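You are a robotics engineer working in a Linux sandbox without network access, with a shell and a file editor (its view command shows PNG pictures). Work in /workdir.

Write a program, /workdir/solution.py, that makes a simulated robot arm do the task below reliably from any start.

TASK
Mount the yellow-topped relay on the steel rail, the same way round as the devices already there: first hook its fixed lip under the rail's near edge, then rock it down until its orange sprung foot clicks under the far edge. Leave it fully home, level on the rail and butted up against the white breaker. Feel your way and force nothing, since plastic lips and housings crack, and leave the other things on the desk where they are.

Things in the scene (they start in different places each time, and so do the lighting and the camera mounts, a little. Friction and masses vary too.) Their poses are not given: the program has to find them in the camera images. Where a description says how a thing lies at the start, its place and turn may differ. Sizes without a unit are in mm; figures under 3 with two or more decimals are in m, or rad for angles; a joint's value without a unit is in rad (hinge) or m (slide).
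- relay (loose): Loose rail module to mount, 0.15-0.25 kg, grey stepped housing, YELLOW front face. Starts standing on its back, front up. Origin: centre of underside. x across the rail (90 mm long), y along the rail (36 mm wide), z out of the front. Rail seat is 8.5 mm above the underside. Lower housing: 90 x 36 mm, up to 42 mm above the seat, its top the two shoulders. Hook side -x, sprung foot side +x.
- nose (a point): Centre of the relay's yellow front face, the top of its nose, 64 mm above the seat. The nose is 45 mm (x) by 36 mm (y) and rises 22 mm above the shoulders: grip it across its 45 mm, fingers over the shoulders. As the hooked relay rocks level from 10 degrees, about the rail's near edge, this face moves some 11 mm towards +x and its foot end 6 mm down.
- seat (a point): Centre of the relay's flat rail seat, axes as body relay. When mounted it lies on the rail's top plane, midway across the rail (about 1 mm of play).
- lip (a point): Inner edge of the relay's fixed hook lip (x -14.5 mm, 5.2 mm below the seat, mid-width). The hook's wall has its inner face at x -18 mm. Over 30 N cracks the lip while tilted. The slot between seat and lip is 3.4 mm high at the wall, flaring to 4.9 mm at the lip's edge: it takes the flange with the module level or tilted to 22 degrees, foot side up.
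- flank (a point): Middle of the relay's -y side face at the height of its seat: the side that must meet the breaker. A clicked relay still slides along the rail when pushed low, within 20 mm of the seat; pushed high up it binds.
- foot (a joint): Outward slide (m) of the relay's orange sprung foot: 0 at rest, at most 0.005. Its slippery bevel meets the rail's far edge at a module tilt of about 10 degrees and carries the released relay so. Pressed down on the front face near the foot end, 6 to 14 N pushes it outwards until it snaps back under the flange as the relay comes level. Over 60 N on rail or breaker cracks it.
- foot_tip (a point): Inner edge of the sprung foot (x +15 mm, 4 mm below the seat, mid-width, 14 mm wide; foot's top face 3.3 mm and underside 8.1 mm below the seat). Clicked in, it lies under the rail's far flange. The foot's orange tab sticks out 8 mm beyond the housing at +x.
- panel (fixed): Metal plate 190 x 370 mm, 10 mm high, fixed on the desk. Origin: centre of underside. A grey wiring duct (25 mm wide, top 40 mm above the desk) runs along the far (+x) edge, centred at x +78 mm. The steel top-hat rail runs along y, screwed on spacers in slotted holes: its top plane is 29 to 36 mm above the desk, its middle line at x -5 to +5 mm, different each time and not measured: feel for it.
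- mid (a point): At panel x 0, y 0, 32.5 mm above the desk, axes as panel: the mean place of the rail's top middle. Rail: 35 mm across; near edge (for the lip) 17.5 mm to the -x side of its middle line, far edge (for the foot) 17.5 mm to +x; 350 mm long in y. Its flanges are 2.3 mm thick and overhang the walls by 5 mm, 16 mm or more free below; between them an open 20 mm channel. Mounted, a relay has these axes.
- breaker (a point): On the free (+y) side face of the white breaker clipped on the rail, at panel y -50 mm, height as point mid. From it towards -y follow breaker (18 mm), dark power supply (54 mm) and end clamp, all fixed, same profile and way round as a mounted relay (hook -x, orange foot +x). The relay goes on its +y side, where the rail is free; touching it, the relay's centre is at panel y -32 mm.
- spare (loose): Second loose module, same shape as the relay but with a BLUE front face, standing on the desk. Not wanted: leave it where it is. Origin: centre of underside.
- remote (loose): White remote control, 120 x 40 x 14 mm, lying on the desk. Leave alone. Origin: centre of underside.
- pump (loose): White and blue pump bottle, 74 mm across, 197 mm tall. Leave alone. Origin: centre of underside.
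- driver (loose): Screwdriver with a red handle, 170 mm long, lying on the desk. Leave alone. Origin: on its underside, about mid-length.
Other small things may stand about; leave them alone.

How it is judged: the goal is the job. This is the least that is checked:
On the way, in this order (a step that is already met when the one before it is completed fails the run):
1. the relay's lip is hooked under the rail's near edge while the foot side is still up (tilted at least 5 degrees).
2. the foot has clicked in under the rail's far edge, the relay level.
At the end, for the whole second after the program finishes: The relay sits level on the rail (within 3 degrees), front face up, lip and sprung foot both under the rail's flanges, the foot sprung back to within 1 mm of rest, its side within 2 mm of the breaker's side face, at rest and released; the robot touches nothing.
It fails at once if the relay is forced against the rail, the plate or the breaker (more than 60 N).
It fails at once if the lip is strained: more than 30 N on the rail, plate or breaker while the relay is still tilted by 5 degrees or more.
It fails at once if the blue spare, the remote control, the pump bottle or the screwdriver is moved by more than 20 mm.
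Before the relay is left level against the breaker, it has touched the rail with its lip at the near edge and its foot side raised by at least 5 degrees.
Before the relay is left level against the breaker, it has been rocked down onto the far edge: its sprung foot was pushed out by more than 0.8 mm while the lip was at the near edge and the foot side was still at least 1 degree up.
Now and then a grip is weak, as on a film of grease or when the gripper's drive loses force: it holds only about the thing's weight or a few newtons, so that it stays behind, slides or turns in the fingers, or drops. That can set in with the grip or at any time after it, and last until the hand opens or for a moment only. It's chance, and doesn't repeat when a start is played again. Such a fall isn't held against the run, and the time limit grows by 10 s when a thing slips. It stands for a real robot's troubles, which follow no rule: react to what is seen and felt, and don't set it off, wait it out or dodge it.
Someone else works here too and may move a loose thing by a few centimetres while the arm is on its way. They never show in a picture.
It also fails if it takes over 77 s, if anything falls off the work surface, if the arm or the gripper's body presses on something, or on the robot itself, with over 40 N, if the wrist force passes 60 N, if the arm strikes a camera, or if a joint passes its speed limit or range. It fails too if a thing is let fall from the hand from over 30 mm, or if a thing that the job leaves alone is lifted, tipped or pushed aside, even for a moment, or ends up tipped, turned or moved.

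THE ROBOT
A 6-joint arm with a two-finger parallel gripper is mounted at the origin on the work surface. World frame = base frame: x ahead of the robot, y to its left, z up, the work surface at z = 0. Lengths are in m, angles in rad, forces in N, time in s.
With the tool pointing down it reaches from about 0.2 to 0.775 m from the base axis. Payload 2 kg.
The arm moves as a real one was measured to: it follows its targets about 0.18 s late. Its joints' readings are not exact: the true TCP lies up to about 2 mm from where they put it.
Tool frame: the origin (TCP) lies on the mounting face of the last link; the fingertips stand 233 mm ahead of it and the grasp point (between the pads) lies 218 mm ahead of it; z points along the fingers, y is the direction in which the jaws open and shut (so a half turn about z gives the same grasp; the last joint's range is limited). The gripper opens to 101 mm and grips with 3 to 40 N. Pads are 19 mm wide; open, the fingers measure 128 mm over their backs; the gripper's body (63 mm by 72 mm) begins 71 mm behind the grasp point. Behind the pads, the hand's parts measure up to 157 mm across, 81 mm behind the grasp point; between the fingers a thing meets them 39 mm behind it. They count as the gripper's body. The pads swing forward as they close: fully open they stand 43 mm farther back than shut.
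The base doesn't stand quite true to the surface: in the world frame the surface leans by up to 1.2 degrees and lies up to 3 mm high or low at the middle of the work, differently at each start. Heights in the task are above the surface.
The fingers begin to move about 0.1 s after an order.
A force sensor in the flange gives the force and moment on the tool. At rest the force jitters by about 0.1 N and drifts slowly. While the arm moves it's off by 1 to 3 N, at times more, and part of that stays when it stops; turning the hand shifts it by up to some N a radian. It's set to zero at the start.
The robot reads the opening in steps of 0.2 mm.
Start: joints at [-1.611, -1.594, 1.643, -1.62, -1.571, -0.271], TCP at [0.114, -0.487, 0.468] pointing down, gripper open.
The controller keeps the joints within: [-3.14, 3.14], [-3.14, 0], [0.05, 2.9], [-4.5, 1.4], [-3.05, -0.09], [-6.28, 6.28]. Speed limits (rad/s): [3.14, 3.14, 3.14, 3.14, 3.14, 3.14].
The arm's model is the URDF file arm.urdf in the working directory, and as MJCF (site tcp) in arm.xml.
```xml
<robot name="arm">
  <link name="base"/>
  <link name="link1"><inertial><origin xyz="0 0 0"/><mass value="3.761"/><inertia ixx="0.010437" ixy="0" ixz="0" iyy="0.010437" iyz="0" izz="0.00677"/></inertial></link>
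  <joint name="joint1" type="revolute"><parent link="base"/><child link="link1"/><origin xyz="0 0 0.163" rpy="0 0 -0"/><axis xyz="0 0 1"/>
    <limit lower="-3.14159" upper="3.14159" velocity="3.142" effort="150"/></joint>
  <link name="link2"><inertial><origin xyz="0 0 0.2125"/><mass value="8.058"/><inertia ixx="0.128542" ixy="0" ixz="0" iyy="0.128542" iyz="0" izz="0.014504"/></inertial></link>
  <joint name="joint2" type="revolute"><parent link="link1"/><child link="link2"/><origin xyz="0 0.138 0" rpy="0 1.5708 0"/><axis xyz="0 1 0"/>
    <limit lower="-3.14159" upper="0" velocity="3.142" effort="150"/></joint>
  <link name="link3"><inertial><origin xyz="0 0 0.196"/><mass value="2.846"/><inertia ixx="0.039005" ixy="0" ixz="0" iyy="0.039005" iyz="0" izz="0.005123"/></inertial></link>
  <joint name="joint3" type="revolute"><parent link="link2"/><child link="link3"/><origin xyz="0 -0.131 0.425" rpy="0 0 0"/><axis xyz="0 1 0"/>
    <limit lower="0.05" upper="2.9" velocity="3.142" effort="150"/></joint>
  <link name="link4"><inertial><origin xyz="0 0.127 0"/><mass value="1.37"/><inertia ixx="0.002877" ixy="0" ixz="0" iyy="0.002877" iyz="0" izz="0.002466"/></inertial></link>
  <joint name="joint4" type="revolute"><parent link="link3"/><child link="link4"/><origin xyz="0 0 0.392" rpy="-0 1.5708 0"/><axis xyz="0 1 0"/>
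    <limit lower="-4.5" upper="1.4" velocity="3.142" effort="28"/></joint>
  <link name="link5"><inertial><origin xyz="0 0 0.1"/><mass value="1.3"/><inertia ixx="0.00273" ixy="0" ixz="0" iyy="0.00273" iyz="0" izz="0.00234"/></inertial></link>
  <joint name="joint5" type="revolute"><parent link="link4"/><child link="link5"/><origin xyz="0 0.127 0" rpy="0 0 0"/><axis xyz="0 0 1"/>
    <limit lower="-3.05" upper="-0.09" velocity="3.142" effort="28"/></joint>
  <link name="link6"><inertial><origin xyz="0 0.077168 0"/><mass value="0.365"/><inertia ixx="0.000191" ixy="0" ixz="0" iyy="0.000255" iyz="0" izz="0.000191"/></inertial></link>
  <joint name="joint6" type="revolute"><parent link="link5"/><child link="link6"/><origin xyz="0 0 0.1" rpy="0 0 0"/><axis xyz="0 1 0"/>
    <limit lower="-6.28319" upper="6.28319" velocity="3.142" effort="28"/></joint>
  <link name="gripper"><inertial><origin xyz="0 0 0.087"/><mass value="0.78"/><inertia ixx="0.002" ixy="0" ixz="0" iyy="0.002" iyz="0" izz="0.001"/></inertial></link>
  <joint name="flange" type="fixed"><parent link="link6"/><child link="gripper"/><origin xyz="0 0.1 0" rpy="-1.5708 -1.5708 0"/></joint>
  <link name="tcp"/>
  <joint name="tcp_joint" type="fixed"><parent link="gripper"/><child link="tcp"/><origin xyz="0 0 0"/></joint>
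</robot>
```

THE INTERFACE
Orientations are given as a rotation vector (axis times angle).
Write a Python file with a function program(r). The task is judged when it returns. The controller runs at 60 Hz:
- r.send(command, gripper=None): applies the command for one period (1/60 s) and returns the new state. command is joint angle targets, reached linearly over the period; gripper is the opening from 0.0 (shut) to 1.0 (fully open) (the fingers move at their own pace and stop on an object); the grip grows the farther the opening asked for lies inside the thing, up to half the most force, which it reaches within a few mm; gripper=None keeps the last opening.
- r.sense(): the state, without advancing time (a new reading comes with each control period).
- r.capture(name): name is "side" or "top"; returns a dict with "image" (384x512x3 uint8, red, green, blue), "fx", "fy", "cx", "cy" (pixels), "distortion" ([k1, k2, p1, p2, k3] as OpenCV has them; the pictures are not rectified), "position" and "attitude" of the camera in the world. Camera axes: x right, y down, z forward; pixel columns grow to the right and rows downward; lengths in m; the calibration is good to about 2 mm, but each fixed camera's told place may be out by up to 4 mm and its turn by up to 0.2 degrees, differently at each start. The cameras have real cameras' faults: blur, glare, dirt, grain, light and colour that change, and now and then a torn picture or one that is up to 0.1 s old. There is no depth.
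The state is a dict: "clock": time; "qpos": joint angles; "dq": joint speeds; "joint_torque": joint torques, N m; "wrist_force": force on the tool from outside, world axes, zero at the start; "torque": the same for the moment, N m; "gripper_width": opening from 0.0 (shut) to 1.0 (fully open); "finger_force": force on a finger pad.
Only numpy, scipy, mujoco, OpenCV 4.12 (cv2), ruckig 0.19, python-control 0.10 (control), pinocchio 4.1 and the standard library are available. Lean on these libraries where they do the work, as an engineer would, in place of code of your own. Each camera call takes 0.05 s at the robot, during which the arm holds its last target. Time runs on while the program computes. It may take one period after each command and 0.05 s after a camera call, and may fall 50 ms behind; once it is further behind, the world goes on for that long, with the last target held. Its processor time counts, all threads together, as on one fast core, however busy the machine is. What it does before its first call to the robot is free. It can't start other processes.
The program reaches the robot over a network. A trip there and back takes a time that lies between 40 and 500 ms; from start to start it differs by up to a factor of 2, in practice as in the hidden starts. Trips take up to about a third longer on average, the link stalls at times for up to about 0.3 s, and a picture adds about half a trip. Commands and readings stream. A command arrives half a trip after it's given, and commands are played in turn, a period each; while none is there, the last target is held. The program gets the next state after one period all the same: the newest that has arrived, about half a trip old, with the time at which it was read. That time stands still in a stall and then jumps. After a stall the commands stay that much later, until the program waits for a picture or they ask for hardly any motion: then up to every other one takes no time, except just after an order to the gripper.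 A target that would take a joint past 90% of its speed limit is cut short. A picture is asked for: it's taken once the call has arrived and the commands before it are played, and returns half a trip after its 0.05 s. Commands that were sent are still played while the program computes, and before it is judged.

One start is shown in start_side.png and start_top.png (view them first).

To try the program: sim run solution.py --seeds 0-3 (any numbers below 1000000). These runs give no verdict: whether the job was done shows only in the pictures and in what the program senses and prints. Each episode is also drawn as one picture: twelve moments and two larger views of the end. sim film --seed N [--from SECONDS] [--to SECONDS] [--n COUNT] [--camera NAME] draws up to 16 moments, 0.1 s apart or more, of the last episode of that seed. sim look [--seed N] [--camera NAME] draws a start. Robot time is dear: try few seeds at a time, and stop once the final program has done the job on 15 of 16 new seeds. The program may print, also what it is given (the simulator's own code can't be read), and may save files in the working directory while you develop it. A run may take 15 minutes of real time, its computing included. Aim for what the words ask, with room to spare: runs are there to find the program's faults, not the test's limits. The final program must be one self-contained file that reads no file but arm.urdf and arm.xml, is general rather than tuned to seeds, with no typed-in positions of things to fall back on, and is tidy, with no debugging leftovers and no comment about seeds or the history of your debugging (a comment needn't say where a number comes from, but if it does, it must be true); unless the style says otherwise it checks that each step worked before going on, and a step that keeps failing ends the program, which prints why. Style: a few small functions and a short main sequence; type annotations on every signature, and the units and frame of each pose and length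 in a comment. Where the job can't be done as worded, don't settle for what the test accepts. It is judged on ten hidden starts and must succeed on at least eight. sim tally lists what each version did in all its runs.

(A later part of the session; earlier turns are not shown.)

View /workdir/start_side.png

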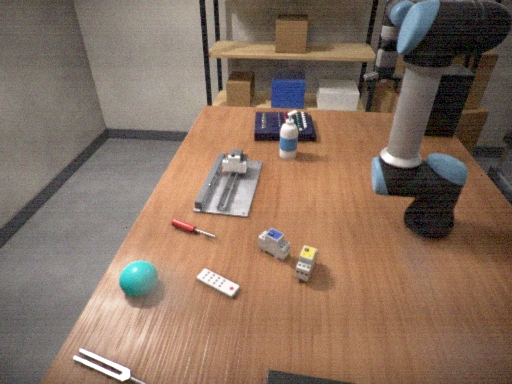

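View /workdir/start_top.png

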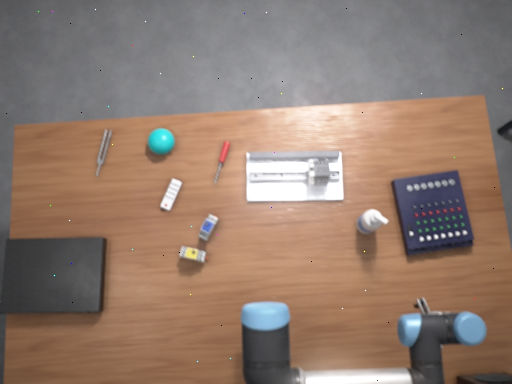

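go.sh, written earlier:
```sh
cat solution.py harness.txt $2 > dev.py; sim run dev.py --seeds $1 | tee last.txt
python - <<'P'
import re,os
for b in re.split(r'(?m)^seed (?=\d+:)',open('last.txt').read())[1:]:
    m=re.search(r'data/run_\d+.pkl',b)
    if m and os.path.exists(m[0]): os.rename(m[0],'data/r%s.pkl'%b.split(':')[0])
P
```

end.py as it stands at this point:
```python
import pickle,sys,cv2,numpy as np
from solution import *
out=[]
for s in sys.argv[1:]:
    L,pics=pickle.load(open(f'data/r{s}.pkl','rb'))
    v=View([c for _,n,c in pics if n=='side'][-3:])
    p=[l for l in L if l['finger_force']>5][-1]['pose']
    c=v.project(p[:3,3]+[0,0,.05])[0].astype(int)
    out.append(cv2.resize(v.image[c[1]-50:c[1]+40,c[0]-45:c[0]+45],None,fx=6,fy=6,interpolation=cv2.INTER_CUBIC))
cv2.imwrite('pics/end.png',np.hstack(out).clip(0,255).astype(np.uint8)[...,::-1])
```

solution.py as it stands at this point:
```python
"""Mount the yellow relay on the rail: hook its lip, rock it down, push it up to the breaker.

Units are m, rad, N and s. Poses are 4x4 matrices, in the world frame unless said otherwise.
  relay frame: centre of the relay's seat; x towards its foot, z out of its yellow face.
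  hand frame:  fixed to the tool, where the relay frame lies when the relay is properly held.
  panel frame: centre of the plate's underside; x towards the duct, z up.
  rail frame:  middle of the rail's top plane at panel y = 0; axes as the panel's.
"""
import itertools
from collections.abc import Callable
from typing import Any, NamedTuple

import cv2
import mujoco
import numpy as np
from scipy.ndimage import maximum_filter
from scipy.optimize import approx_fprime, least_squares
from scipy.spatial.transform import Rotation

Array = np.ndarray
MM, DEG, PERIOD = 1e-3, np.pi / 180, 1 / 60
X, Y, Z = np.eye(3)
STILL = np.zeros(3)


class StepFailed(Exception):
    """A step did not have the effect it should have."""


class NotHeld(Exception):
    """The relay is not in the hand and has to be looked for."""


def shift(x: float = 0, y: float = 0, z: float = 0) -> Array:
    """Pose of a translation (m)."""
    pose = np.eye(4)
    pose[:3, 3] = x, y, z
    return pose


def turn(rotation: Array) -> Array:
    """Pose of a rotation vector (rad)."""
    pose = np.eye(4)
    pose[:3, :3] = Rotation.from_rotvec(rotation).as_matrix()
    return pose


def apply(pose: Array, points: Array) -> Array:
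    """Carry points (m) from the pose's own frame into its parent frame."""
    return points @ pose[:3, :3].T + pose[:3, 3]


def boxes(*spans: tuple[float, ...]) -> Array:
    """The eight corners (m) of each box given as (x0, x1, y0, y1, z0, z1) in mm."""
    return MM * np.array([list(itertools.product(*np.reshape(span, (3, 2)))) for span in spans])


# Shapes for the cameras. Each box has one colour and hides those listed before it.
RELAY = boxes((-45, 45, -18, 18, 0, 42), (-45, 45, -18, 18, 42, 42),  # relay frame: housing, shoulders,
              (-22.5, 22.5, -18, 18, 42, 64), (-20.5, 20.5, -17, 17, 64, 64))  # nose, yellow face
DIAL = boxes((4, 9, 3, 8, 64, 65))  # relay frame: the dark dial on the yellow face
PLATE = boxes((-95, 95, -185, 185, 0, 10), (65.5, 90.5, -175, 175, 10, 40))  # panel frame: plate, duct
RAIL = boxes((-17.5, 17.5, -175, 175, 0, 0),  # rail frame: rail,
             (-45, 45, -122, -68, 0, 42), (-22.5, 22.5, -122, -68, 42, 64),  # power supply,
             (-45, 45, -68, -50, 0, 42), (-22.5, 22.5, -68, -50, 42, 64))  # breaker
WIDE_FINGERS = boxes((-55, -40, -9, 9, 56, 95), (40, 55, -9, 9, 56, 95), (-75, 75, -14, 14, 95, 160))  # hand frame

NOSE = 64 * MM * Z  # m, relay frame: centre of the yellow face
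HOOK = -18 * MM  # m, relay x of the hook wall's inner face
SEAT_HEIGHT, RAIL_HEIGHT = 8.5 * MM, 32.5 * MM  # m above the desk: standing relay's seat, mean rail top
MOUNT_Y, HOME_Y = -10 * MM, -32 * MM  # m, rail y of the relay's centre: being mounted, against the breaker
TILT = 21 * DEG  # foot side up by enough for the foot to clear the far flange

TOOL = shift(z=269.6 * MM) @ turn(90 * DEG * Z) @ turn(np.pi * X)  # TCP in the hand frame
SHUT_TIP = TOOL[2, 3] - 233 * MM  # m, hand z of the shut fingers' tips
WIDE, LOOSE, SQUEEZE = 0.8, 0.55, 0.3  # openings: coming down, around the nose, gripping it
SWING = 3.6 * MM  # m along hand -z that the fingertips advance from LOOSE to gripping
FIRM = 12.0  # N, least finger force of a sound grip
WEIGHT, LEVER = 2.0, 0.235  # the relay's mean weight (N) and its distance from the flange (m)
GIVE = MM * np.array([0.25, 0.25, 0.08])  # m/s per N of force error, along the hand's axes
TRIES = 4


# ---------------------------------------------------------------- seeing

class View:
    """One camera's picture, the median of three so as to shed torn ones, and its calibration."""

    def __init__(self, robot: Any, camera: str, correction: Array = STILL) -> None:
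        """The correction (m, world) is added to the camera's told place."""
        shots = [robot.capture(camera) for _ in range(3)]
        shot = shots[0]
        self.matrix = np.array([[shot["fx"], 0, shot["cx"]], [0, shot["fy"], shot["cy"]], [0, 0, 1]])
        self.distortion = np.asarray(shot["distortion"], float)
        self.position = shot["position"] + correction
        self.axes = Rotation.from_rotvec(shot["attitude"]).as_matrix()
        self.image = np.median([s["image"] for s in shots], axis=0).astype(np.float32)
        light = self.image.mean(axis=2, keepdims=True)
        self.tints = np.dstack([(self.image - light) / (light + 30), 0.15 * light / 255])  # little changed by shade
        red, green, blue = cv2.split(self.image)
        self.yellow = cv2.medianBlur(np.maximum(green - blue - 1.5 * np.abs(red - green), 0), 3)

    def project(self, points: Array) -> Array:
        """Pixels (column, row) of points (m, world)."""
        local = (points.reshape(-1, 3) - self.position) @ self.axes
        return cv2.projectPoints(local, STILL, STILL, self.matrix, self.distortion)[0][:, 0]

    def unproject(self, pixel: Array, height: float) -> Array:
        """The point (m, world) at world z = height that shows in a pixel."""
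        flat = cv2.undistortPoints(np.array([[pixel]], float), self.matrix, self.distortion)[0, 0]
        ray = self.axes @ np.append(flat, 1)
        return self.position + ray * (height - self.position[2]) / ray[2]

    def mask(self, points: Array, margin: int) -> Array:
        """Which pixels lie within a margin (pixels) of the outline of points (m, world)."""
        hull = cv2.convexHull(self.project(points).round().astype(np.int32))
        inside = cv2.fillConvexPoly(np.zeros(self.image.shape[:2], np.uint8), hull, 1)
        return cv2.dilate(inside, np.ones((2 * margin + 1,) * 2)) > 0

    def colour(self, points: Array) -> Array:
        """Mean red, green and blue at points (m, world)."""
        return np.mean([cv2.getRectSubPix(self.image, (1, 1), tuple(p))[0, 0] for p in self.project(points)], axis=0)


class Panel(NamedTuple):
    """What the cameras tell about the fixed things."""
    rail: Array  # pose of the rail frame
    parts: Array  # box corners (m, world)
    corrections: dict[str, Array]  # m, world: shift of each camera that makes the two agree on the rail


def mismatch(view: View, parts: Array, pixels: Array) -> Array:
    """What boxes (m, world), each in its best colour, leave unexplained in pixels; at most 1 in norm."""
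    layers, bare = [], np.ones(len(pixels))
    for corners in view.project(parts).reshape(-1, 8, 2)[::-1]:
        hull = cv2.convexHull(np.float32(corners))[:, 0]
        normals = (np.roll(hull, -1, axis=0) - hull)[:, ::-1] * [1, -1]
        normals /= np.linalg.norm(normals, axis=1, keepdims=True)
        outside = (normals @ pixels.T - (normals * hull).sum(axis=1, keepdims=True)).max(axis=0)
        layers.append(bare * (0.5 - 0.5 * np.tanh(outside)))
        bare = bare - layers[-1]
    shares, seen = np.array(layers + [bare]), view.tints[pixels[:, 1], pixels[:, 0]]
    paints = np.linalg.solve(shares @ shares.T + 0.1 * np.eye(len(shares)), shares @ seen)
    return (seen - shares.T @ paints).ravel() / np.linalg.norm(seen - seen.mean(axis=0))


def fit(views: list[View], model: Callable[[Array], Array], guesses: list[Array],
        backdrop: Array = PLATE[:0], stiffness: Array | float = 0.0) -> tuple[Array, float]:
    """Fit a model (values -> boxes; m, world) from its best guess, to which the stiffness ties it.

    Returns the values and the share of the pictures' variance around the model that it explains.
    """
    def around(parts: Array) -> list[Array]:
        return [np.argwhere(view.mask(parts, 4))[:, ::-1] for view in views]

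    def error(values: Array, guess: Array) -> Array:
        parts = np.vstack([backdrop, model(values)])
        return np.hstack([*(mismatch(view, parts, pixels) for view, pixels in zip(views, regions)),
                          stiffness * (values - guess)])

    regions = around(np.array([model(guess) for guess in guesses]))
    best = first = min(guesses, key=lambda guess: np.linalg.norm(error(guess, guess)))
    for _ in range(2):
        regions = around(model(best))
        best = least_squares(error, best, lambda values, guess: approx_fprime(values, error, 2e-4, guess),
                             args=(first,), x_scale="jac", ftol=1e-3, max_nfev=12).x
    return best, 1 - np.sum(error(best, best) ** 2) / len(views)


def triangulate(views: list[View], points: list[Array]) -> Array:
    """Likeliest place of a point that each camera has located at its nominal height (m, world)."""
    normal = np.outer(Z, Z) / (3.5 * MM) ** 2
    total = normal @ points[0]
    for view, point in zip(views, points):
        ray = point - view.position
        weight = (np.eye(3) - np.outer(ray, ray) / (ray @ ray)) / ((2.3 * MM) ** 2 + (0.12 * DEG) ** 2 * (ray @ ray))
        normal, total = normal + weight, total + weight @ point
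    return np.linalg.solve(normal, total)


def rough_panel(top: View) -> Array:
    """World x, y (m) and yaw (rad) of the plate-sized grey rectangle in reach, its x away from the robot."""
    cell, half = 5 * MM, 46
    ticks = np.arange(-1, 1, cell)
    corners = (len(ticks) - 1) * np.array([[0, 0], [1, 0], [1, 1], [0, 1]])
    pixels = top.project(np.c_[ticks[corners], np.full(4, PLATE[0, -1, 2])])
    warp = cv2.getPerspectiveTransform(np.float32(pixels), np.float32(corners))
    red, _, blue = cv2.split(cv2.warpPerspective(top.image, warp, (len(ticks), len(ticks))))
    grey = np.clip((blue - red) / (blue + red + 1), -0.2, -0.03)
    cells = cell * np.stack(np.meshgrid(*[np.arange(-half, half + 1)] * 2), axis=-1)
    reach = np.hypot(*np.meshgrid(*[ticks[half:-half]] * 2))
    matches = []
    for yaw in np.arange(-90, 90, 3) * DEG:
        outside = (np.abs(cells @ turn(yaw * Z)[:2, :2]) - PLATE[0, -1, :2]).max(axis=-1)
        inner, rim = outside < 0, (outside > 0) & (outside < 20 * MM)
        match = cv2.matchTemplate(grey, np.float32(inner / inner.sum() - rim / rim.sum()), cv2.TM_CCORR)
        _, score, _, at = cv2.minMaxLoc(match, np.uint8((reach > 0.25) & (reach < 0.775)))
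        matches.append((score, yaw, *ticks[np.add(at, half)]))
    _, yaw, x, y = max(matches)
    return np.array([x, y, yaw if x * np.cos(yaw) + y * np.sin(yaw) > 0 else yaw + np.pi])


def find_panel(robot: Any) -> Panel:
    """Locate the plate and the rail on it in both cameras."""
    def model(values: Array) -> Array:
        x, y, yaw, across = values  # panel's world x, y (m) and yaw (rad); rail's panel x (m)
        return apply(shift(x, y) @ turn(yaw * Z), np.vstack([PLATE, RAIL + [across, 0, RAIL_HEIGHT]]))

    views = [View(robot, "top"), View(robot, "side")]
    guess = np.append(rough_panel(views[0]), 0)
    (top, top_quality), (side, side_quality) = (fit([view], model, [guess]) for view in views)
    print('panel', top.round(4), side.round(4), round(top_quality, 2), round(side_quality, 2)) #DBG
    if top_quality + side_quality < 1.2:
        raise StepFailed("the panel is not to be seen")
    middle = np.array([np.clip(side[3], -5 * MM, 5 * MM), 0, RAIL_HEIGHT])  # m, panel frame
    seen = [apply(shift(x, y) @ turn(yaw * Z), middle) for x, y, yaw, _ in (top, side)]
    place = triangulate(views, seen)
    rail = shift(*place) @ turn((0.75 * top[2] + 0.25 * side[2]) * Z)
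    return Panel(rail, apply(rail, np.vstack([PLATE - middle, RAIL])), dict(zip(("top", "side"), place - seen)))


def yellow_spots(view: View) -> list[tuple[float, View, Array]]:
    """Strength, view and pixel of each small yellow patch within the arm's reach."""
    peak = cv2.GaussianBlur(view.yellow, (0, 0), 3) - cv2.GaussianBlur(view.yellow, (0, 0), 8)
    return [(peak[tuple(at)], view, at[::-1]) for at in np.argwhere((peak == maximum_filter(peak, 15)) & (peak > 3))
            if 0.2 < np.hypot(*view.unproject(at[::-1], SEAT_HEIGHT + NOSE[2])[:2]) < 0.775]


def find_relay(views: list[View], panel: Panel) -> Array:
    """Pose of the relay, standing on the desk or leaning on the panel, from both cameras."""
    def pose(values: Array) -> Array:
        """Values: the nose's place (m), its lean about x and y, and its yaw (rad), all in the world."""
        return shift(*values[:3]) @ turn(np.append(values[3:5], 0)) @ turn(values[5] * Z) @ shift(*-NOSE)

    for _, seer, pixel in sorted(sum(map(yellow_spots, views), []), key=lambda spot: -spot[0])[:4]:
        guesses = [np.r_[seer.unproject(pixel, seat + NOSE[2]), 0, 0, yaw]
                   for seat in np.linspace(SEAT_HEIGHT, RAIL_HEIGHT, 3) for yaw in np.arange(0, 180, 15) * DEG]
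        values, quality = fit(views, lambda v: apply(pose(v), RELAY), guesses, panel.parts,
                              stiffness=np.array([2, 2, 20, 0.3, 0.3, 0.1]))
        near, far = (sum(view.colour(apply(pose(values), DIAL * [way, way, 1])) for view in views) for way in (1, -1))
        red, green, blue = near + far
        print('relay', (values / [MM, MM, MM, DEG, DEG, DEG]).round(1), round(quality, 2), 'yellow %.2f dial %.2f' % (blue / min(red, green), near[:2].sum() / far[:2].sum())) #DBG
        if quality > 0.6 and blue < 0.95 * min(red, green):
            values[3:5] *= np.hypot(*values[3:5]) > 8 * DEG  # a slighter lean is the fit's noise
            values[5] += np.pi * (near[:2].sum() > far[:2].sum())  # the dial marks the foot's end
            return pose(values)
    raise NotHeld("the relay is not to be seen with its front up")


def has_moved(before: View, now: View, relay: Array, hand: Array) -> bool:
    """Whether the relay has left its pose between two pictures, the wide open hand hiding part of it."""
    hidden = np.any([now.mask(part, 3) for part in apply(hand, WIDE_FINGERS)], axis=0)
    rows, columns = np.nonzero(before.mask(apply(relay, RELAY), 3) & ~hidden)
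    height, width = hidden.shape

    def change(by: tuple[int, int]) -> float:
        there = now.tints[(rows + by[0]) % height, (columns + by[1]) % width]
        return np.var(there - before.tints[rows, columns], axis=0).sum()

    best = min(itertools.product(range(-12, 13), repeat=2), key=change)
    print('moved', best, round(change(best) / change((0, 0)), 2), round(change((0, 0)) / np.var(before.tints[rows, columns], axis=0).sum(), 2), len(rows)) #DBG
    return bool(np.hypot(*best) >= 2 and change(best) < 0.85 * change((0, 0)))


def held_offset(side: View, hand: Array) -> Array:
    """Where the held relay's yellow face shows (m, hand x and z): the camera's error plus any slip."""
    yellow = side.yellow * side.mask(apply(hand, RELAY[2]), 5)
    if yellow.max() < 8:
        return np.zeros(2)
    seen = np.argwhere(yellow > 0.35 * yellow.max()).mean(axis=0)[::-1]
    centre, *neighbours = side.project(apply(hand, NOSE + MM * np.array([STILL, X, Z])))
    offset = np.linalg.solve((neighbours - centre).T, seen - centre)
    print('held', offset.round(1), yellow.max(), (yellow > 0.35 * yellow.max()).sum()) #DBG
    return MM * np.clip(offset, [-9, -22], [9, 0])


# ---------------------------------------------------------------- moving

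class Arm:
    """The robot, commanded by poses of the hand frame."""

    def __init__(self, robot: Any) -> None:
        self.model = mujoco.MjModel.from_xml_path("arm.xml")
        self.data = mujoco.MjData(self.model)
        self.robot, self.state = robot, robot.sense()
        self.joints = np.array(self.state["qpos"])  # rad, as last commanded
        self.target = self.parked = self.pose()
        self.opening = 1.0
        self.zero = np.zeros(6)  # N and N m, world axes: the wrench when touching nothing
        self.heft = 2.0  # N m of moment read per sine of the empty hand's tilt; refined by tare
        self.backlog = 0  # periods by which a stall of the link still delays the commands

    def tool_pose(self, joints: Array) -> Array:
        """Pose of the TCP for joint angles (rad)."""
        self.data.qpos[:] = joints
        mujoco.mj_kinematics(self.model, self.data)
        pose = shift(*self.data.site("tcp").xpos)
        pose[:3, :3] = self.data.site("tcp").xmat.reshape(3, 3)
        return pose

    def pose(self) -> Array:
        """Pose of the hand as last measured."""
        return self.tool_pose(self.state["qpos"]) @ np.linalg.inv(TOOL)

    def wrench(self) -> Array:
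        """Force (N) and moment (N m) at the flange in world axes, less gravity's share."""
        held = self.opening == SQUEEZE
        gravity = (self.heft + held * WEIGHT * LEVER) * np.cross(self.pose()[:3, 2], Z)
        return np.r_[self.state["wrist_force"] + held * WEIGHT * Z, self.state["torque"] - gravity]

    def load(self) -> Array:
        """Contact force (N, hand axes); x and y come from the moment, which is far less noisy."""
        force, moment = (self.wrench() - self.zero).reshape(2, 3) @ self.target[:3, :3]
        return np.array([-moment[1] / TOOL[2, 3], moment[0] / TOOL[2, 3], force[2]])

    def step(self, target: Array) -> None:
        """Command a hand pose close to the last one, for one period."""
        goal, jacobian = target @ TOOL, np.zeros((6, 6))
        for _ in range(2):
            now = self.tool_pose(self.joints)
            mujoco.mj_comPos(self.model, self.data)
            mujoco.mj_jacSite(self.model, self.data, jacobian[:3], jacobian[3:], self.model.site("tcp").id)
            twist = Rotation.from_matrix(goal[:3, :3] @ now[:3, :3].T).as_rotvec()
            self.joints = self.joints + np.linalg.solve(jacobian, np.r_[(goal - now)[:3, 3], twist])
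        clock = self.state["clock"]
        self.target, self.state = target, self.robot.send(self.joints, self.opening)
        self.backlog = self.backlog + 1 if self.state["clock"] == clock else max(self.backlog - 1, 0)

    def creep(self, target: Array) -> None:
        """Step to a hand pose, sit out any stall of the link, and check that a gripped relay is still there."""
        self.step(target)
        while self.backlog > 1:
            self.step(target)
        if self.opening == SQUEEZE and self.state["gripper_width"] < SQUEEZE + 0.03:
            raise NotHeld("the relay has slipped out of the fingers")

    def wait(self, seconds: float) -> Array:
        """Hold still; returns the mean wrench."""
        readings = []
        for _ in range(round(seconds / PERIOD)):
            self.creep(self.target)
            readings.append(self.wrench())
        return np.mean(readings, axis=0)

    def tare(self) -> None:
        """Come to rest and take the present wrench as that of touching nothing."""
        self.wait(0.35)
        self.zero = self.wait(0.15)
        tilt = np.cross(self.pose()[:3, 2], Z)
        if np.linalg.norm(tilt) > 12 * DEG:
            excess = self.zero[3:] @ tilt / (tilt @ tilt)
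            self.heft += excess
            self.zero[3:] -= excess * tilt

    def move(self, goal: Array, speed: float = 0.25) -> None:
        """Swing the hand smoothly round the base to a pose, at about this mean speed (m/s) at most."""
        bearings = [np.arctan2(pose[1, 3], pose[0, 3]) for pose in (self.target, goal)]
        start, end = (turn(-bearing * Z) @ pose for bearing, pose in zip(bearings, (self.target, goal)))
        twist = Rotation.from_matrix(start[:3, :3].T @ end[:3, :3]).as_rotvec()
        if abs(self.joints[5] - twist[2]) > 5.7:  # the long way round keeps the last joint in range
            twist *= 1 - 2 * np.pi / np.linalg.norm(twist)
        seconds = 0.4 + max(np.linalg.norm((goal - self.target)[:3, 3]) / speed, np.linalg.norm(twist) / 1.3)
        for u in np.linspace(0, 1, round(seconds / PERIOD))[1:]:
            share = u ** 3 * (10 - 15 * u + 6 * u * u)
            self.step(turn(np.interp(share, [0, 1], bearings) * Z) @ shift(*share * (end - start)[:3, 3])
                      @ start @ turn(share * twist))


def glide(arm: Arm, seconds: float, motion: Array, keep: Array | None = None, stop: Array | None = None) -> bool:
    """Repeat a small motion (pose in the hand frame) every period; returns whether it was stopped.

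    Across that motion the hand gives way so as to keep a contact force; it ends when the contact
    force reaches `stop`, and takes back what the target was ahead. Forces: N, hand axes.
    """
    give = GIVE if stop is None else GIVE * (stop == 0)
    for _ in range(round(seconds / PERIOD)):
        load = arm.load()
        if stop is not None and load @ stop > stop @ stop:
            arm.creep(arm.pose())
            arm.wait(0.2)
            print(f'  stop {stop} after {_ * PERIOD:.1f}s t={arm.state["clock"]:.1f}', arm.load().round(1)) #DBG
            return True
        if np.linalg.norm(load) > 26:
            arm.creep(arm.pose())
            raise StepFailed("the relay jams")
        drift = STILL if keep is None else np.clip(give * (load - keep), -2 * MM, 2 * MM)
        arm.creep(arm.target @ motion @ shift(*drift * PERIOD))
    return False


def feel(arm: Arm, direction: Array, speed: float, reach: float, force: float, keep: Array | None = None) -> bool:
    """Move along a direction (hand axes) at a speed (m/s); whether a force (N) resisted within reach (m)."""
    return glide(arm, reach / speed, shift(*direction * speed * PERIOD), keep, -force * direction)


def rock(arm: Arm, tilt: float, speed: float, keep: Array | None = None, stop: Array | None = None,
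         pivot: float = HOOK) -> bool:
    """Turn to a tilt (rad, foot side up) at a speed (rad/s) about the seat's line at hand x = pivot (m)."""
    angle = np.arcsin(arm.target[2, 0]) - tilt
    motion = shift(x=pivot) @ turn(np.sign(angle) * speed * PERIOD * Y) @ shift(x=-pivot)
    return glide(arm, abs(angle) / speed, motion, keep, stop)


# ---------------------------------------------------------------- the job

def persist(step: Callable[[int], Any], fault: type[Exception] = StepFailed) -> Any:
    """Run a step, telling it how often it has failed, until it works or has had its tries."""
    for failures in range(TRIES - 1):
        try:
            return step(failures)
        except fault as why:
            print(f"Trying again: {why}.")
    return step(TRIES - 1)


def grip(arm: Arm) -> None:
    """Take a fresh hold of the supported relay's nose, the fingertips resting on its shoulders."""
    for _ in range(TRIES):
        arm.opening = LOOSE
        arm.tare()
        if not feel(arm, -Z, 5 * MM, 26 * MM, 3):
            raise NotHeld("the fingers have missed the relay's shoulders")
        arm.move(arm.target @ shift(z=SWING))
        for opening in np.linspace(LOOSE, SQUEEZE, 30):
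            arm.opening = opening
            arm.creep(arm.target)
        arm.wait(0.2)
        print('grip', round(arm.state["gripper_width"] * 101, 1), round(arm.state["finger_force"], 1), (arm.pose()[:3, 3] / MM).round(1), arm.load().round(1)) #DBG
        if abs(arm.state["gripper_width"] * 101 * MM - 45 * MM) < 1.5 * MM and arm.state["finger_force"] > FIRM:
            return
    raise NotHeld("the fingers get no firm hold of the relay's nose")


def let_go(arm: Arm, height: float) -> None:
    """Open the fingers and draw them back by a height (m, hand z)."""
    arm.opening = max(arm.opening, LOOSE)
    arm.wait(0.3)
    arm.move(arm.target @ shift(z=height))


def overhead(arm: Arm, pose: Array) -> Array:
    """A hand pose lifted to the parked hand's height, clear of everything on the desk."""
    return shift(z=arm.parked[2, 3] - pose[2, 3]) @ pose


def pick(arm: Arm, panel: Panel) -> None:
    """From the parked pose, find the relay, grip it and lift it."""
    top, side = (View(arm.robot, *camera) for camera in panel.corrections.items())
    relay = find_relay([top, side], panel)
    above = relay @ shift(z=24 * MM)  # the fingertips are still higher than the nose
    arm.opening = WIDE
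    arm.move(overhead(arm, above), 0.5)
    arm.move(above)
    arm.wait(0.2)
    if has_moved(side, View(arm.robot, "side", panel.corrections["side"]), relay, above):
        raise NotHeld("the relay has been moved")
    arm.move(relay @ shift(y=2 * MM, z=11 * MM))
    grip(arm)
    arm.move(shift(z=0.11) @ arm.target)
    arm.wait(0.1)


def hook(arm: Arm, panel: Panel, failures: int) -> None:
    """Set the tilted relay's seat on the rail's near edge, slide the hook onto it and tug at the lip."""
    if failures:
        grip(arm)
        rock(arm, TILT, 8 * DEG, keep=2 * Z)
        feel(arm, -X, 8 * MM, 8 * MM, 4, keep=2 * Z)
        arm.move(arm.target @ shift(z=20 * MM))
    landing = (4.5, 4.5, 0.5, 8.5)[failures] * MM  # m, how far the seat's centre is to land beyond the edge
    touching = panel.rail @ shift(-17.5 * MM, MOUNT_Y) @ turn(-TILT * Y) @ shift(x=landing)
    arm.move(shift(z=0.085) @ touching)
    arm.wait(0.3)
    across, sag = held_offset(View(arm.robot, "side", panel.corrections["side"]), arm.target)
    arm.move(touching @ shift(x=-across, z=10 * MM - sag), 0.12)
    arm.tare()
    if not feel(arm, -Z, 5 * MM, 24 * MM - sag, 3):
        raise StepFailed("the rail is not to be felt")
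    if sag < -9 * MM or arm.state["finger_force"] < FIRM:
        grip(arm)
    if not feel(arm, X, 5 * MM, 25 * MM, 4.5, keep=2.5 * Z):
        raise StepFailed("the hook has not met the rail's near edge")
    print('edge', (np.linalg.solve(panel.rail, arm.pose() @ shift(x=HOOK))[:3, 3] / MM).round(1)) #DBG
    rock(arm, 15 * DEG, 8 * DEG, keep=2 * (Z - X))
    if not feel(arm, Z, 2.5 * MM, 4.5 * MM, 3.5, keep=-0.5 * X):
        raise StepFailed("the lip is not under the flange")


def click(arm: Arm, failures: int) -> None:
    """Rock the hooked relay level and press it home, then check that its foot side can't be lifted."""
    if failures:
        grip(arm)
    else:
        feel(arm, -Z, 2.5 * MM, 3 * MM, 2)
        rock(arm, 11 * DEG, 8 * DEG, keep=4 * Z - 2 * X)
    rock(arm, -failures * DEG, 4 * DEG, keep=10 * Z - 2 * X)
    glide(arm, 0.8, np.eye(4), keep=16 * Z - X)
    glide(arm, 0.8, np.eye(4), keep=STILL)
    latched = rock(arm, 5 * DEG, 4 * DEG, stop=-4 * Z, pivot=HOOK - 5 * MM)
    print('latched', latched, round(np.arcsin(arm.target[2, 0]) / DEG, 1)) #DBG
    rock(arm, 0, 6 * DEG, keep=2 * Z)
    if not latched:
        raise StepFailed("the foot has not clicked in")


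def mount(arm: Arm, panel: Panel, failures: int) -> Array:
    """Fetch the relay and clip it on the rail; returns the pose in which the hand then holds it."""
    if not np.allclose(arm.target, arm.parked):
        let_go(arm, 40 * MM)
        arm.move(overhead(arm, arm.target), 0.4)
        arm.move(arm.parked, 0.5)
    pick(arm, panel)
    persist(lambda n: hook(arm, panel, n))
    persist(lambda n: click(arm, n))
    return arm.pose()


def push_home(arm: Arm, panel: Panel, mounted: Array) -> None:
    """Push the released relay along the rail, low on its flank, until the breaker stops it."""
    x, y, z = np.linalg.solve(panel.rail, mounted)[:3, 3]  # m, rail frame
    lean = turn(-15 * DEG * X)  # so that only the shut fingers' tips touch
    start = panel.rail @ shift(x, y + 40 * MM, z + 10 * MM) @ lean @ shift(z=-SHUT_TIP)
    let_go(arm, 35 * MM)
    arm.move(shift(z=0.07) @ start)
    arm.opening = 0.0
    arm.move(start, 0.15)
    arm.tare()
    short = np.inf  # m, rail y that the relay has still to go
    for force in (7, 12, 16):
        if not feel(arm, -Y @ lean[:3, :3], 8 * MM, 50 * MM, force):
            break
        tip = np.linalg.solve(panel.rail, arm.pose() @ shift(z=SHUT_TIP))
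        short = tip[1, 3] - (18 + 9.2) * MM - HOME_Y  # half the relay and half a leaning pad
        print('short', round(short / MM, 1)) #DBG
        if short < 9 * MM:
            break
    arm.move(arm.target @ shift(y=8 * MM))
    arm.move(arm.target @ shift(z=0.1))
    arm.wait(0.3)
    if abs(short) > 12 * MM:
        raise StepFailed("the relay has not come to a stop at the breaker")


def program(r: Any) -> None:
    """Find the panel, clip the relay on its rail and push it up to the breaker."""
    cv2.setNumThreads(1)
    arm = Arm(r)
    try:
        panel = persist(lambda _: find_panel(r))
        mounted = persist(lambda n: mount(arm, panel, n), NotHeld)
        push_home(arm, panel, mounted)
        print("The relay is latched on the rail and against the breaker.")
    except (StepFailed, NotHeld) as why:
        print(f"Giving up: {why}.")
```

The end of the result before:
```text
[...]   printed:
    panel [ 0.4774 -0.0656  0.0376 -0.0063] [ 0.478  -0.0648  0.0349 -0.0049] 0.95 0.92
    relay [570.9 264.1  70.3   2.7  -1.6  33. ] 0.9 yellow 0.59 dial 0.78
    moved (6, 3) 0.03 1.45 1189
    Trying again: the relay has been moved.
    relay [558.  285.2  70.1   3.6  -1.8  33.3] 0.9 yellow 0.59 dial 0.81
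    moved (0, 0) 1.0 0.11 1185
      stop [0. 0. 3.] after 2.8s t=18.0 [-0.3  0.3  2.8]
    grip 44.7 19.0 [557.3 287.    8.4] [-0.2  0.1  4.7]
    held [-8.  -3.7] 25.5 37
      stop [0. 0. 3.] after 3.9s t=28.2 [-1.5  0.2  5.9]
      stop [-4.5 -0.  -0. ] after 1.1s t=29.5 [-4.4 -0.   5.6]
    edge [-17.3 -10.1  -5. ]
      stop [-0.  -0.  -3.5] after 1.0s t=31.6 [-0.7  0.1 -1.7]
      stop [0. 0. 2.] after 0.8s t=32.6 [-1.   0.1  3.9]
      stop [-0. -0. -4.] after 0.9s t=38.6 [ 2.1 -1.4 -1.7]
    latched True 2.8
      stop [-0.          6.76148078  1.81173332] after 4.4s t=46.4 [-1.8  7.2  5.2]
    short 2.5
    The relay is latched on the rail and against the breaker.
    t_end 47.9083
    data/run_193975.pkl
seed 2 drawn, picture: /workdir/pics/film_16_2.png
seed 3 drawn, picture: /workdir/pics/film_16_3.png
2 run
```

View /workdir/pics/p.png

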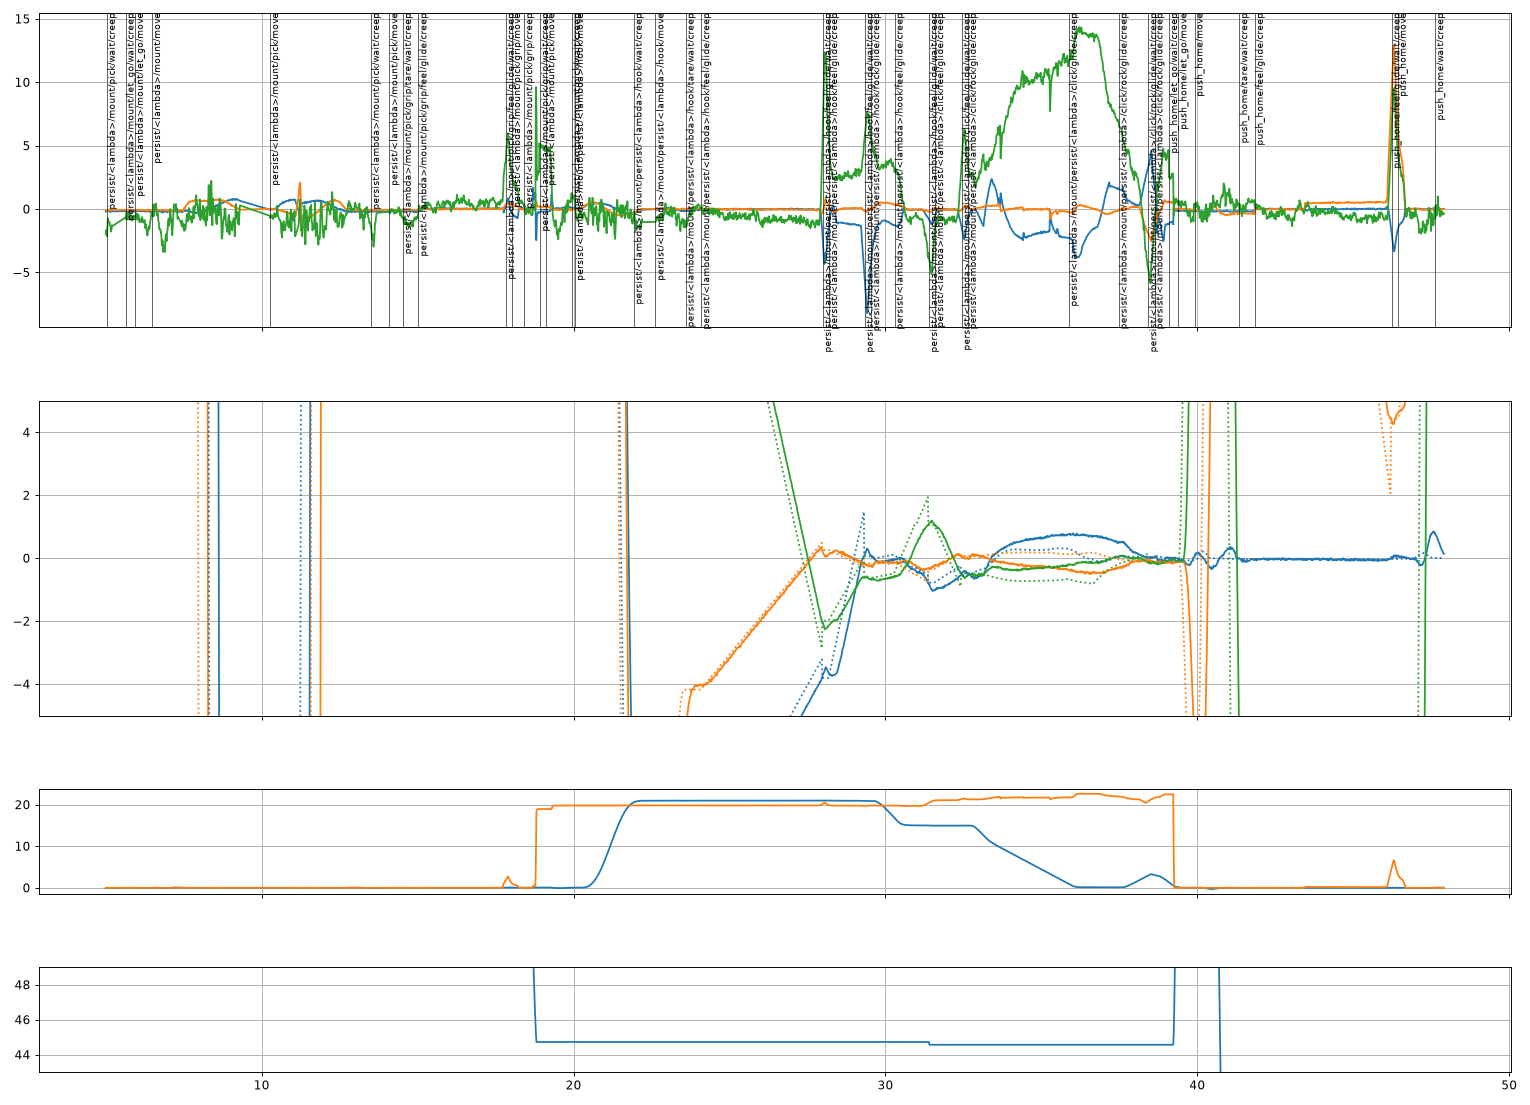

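```bash
cd /workdir; sed -i "s#tag='/'.join(names\[::-1\])#tag='/'.join(n for n in names[::-1] if n not in('persist','<lambda>','mount','creep','glide'))#" harness.txt; cat > off2.py <<'E'
import pickle,sys,time,glob
from solution import *
class R:
    def __init__(s,p): s.p=list(p)
    def capture(s,n): return s.p.pop(0)[2]
import io,contextlib
out=[]
for fn in sys.argv[1:]:
    L,pics=pickle.load(open(fn,'rb'))
    with contextlib.redirect_stdout(io.StringIO()): P=find_panel(R(pics))
    k=[k for k in range(0,len(pics),3) if pics[k][0] and L[pics[k][0]-1]['target'][2,0]>.3][0]
    v=View(R(pics[k:]),'side',P.corrections['side']); hand=L[pics[k][0]-1]['target']
    e=[l for l in L[pics[k][0]:] if l['target'][2,0]<.3][0]; truth=-17.5-np.linalg.solve(P.rail,e['pose']@shift(x=HOOK))[0,3]/MM
    r,g,b=cv2.split(v.image); m=v.mask(apply(hand,RELAY[2]),5); res=[]; c=v.project(apply(hand,NOSE))[0].astype(int)
    cr=lambda im:cv2.resize(im[c[1]-20:c[1]+20,c[0]-20:c[0]+20],None,fx=5,fy=5,interpolation=0)
    col=[cr(v.image)]
    for y in (v.yellow, v.yellow/g, cv2.medianBlur(np.maximum(g-b-np.abs(r-g),0)/(g+30),3)):
        y=y*m; B=y>.4*y.max(); seen=np.argwhere(B).mean(0)[::-1]
        ce,*nb=v.project(apply(hand,NOSE)+MM*np.array([STILL,P.rail[:3,0],Z]))
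        res.append(np.linalg.solve((nb-ce).T,seen-ce).round(1)); col.append(cr(np.dstack([y/y.max()*255]*2+[B*255.]).astype(np.float32)))
    print(fn,round(truth,1),*res); out.append(np.vstack(col))
cv2.imwrite('pics/end.png',np.hstack(out).astype(np.uint8)[...,::-1])
E
python off2.py old/r?.pkl data/r[23].pkl
```

View /workdir/pics/end.png

```text
old/r0.pkl 1.3 [-0.8 -5.2] [-0.7 -5.3] [-0.3 -3.5]
old/r1.pkl -0.2 [-3.6 -5.4] [-3.1 -5. ] [-3.4 -4.3]
old/r2.pkl 8.8 [  7.4 -13.2] [  6.8 -13.3] [  7.8 -12. ]
old/r4.pkl -0.3 [-2.5 -8.6] [nan nan] [-0.8 -7.5]
old/r5.pkl -0.1 [-2.4 -2.1] [-2.4 -1.8] [-1.8 -0.9]
data/r2.pkl 5.3 [  3.3 -10.4] [  4.9 -10.1] [ 5.4 -9. ]
data/r3.pkl -0.0 [-8.4 -7.9] [nan nan] [-3.3 -3.5]
/workdir/off2.py:17: RuntimeWarning: invalid value encountered in divide
  for y in (v.yellow, v.yellow/g, cv2.medianBlur(np.maximum(g-b-np.abs(r-g),0)/(g+30),3)):
/workdir/off2.py:18: RuntimeWarning: Mean of empty slice.
  y=y*m; B=y>.4*y.max(); seen=np.argwhere(B).mean(0)[::-1]
numpy/_core/_methods.py:136: RuntimeWarning: invalid value encountered in divide
  ret = um.true_divide(
/workdir/off2.py:22: RuntimeWarning: invalid value encountered in cast
  cv2.imwrite('pics/end.png',np.hstack(out).astype(np.uint8)[...,::-1])
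```

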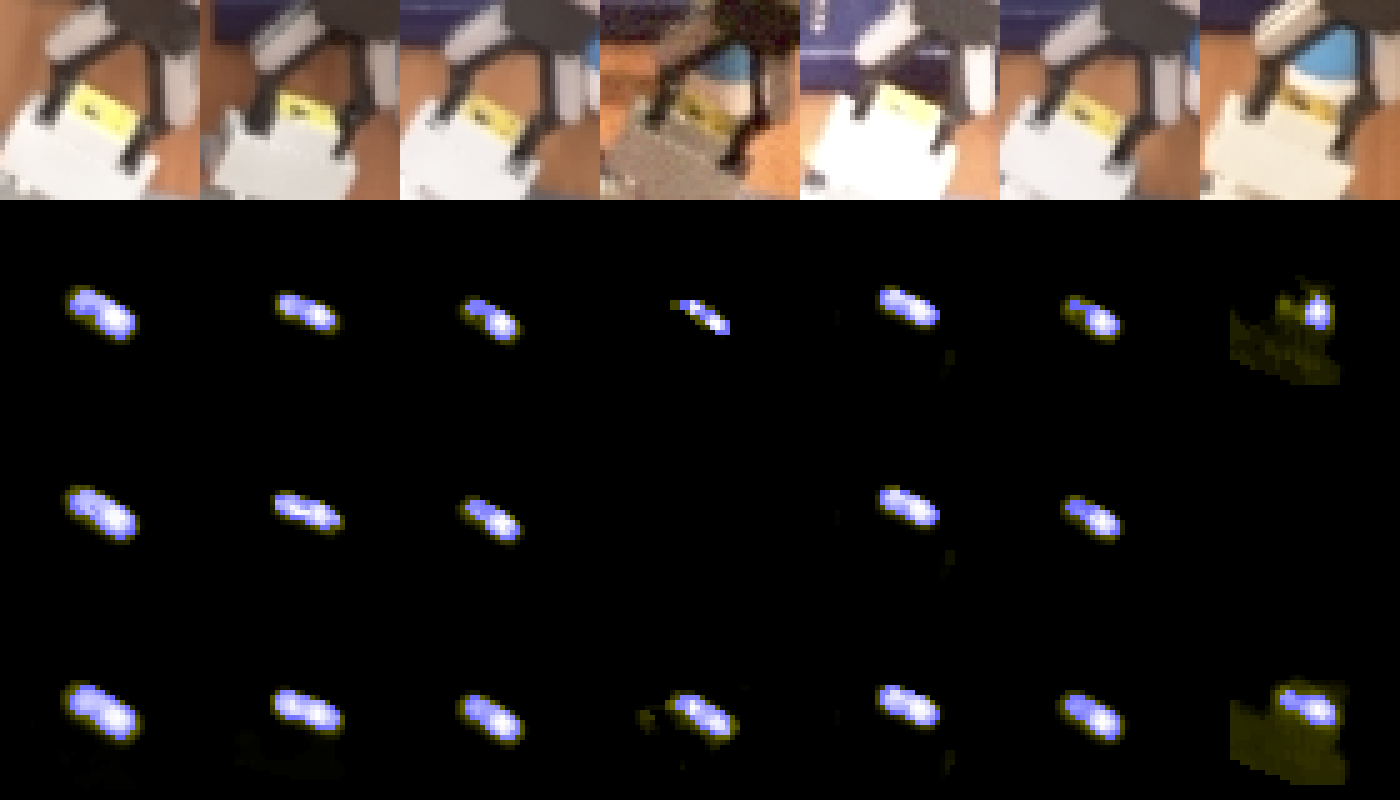

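```bash
cd /workdir; cat > ed.py <<'E'
s=open('solution.py').read()
def rep(a,b):
    global s
    assert s.count(a)==1,a
    s=s.replace(a,b); open('solution.py','w').write(s)
def between(a,b,t):
    rep(s[s.index(a):s.index(b,s.index(a))],t)
E
python - <<'E'
from ed import *
between('def held_offset','# ---------------------------------------------------------------- moving','''def held_offset(side: View, hand: Array, rail: Array) -> Array:
    """How far off the held relay's yellow face shows (m, rail x and z): the camera's error plus any slip."""
    yellow = side.yellow * side.mask(apply(hand, RELAY[2]), 5)
    face = np.argwhere(yellow > max(0.45 * yellow.max(), 0.04))[:, ::-1]
    print('face', len(face), side.mask(apply(hand, RELAY[3]), 0).sum(), yellow.max().round(2)) #DBG
    if not 0.3 < len(face) / side.mask(apply(hand, RELAY[3]), 0).sum() < 1.6:
        return np.zeros(2)
    seen = cv2.minAreaRect(np.float32(face))[0]
    centre, *neighbours = side.project(apply(hand, NOSE) + MM * np.array([STILL, rail[:3, 0], Z]))
    print('held', np.linalg.solve((neighbours - centre).T, seen - centre).round(1)) #DBG
    return MM * np.clip(np.linalg.solve((neighbours - centre).T, seen - centre), [-9, -25], [12, 0])


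''')
rep('np.maximum(green - blue - 1.5 * np.abs(red - green), 0), 3)','np.maximum(green - blue - np.abs(red - green), 0) / (green + 30), 3)')
between('    return [(peak[tuple','def find_relay','''    found = np.argwhere((peak == maximum_filter(peak, 15)) & (peak > 0.01))
    return [(peak[tuple(at)], view, at[::-1]) for at in found
            if 0.2 < np.hypot(*view.unproject(at[::-1], SEAT_HEIGHT + NOSE[2])[:2]) < 0.775]


''')
rep('panel.corrections["side"]), arm.target)','panel.corrections["side"]), arm.target, panel.rail)')
rep('arm.move(touching @ shift(x=-across, z=10 * MM - sag), 0.12)','arm.move(shift(*-across * panel.rail[:3, 0] - sag * Z) @ touching @ shift(z=8 * MM), 0.12)')
rep('sag < -9 * MM','sag < -13 * MM')
E
cat > off3.py <<'E'
import pickle,sys,io,contextlib
from solution import *
class R:
    def __init__(s,p): s.p=list(p)
    def capture(s,n): return s.p.pop(0)[2]
for fn in sys.argv[1:]:
    L,pics=pickle.load(open(fn,'rb')); r=R(pics)
    print(fn,[[round(float(a[0]),3) for a in sorted(yellow_spots(View(r,n)),key=lambda a:-a[0])[:3]] for n in 'ab'])
E
python off3.py old/r?.pkl data/r3.pkl; sh go.sh 6-9
```

```text
old/r0.pkl [[0.179, 0.02, 0.012], [0.185]]
old/r1.pkl [[0.164], [0.223, 0.016, 0.014]]
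old/r2.pkl [[0.183, 0.023, 0.021], [0.187]]
old/r4.pkl [[0.174, 0.016, 0.014], [0.139, 0.032, 0.017]]
old/r5.pkl [[0.107], [0.059, 0.029, 0.029]]
data/r3.pkl [[0.157, 0.019, 0.012], [0.181, 0.028, 0.026]]
seed 6: ran (40.63 s, 0.27 s of it while the program computed)
  peaks (forces smoothed over 0.04 s; joint_speed as a share of its limit): {'wrist_N': 12.01, 'joint_speed': 0.65}
  printed:
    panel [ 0.5507 -0.1059 -0.0516  0.0103] [ 0.552  -0.1128 -0.0566  0.0054] 0.93 0.97
    relay [ 3.898e+02  3.225e+02  7.040e+01 -2.000e-01  1.800e+00  1.370e+02] 0.87 yellow 0.53 dial 0.66
    moved (0, 0) 1.0 0.02 1223
      stop [0. 0. 3.] after 1.2s t=8.9 [0.6 0.8 4. ]
    grip 44.7 18.6 [388.5 321.2  16.3] [0.8 0.5 3.9]
    face 45 77 0.24
    held [-1.7 -1.2]
      stop [0. 0. 3.] after 1.4s t=17.1 [-1.4  0.4  8.7]
      stop [-4.5 -0.  -0. ] after 2.9s t=20.7 [-5.3  0.2  7.4]
    edge [-17.  -10.1   3.2]
      stop [-0.  -0.  -3.5] after 1.2s t=22.8 [-1.   0.  -1.4]
      stop [0. 0. 2.] after 0.9s t=23.9 [-0.3 -0.1  3.1]
      stop [-0. -0. -4.] after 0.8s t=29.9 [ 3.  -1.2 -0.1]
    latched True 2.4
      stop [-0.          6.76148078  1.81173332] after 4.1s t=37.4 [-1.6  7.   3.2]
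    short 4.6
    The relay is latched on the rail and against the breaker.
    t_end 38.875
    data/run_268865.pkl
seed 7: ran (40.73 s, 0.38 s of it while the program computed)
  peaks (forces smoothed over 0.04 s; joint_speed as a share of its limit): {'wrist_N': 43.05, 'joint_speed': 0.61}
  printed:
    panel [ 0.546  -0.1627 -0.2146 -0.0083] [ 5.484e-01 -1.671e-01 -2.192e-01 -2.000e-04] 0.96 0.88
    relay [482.6 267.1  54.8   3.9   1.6  91.1] 0.67 yellow 0.74 dial 1.10
    moved (0, 0) 1.0 0.0 420
      stop [0. 0. 3.] after 0.2s t=7.3 [-0.9 -0.9 -0.1]
    grip 50.5 26.2 [489.6 268.3  11.3] [23.2 11.1  6.7]
      stop [0. 0. 3.] after 0.2s t=9.3 [-1.6 -0.4 -9.6]
    grip 45.5 18.2 [488.1 269.3  13.6] [ -1.   -0.8 -16.4]
    face 61 76 0.35
    held [-1.6  1.1]
      stop [0. 0. 3.] after 1.8s t=17.8 [-1.1 -0.2  5.6]
      stop [-4.5 -0.  -0. ] after 2.2s t=20.2 [-4.7 -0.4  4.7]
    edge [-19.9 -10.2  -1.4]
      stop [-0.  -0.  -3.5] after 1.1s t=22.3 [-1.  -0.1 -2. ]
      stop [0. 0. 2.] after 0.9s t=23.4 [-0.7 -0.4  2.9]
      stop [-0. -0. -4.] after 0.8s t=29.5 [ 4.8 -1.5 -2.2]
    latched True 2.5
      stop [-0.          6.76148078  1.81173332] after 4.6s t=37.5 [-1.1  7.   3.3]
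    short 0.4
    The relay is latched on the rail and against the breaker.
    t_end 38.975
    data/run_187229.pkl
seed 8: ran (51.47 s, 0.37 s of it while the program computed)
  peaks (forces smoothed over 0.04 s; joint_speed as a share of its limit): {'wrist_N': 13.55, 'joint_speed': 0.62}; upsets: ['relay was moved 16 mm at 4.5 s']
  printed:
    panel [ 0.514  -0.0716  0.122   0.006 ] [ 0.5105 -0.0722  0.1302  0.0047] 0.95 0.71
    relay [367.  295.5  78.2  -1.1   1.4  47.7] 0.87 yellow 0.60 dial 1.42
    moved (3, -3) 0.2 0.8 918
    Trying again: the relay has been moved.
    relay [375.8 308.4  78.1  -0.4   1.2  48.2] 0.87 yellow 0.60 dial 1.41
    moved (0, 0) 1.0 0.11 925
      stop [0. 0. 3.] after 4.0s t=19.0 [ 3.2 -1.4  6.2]
    grip 44.7 18.3 [377.5 307.1  10.1] [ 0.5 -0.2  4.9]
    face 71 79 0.14
    held [-2.9  2.3]
      stop [0. 0. 3.] after 1.7s t=28.1 [-1.5  0.7  7.6]
      stop [-4.5 -0.  -0. ] after 2.9s t=31.2 [-5.3  0.2  5.7]
    edge [-15.7 -10.    0.1]
      stop [-0.  -0.  -3.5] after 1.0s t=33.2 [-0.3  0.1 -1.3]
      stop [0. 0. 2.] after 0.8s t=34.2 [-1.   0.4  3.3]
      stop [-0. -0. -4.] after 0.8s t=40.3 [ 3.2 -1.9 -2.8]
    latched True 3.1
      stop [-0.          6.76148078  1.81173332] after 4.5s t=48.3 [-2.   6.2  5.7]
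    short 1.2
    The relay is latched on the rail and against the breaker.
    t_end 49.775
    data/run_249857.pkl
seed 9: ran (51.93 s, 0.43 s of it while the program computed)
  peaks (forces smoothed over 0.04 s; joint_speed as a share of its limit): {'wrist_N': 15.86, 'joint_speed': 0.67}; upsets: ['relay was moved 22 mm at 4.7 s']
  printed:
    panel [ 0.4885 -0.2035  0.1189  0.0067] [ 0.4878 -0.2012  0.1253  0.0038] 0.89 0.85
    relay [482.2 409.5  72.3   2.    2.9  85.1] 0.75 yellow 0.78 dial 1.13
    moved (-3, 8) 0.05 1.59 554
    Trying again: the relay has been moved.
    relay [462.7 399.4  72.9   1.3   1.7  85.1] 0.74 yellow 0.79 dial 1.15
    moved (0, 0) 1.0 0.01 497
      stop [0. 0. 3.] after 3.4s t=19.0 [ 1.9 -2.3  4.9]
    grip 44.6 19.2 [464.9 399.2   7.8] [1.1 0.2 3.3]
    face 36 52 0.21
    held [ 3.3 -6.9]
      stop [0. 0. 3.] after 1.8s t=28.1 [-1.3  1.2  6.8]
      stop [-4.5 -0.  -0. ] after 2.7s t=31.1 [-4.1  0.4  4.8]
    edge [-22.5 -10.    6.6]
      stop [-0.  -0.  -3.5] after 1.0s t=33.0 [-0.8  0.3 -1.1]
      stop [0. 0. 2.] after 0.8s t=34.1 [-0.8  0.9  4.5]
      stop [-0. -0. -4.] after 0.9s t=40.3 [ 2.1 -2.2 -0.2]
    latched True 2.6
      stop [-0.          6.76148078  1.81173332] after 5.0s t=48.7 [-2.4  6.8  7.9]
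    short -2.9
    The relay is latched on the rail and against the breaker.
    t_end 50.225
    data/run_238661.pkl
seed 6 drawn, picture: /workdir/pics/film_20_6.png
seed 7 drawn, picture: /workdir/pics/film_20_7.png
seed 8 drawn, picture: /workdir/pics/film_20_8.png
seed 9 drawn, picture: /workdir/pics/film_20_9.png
4 run
```

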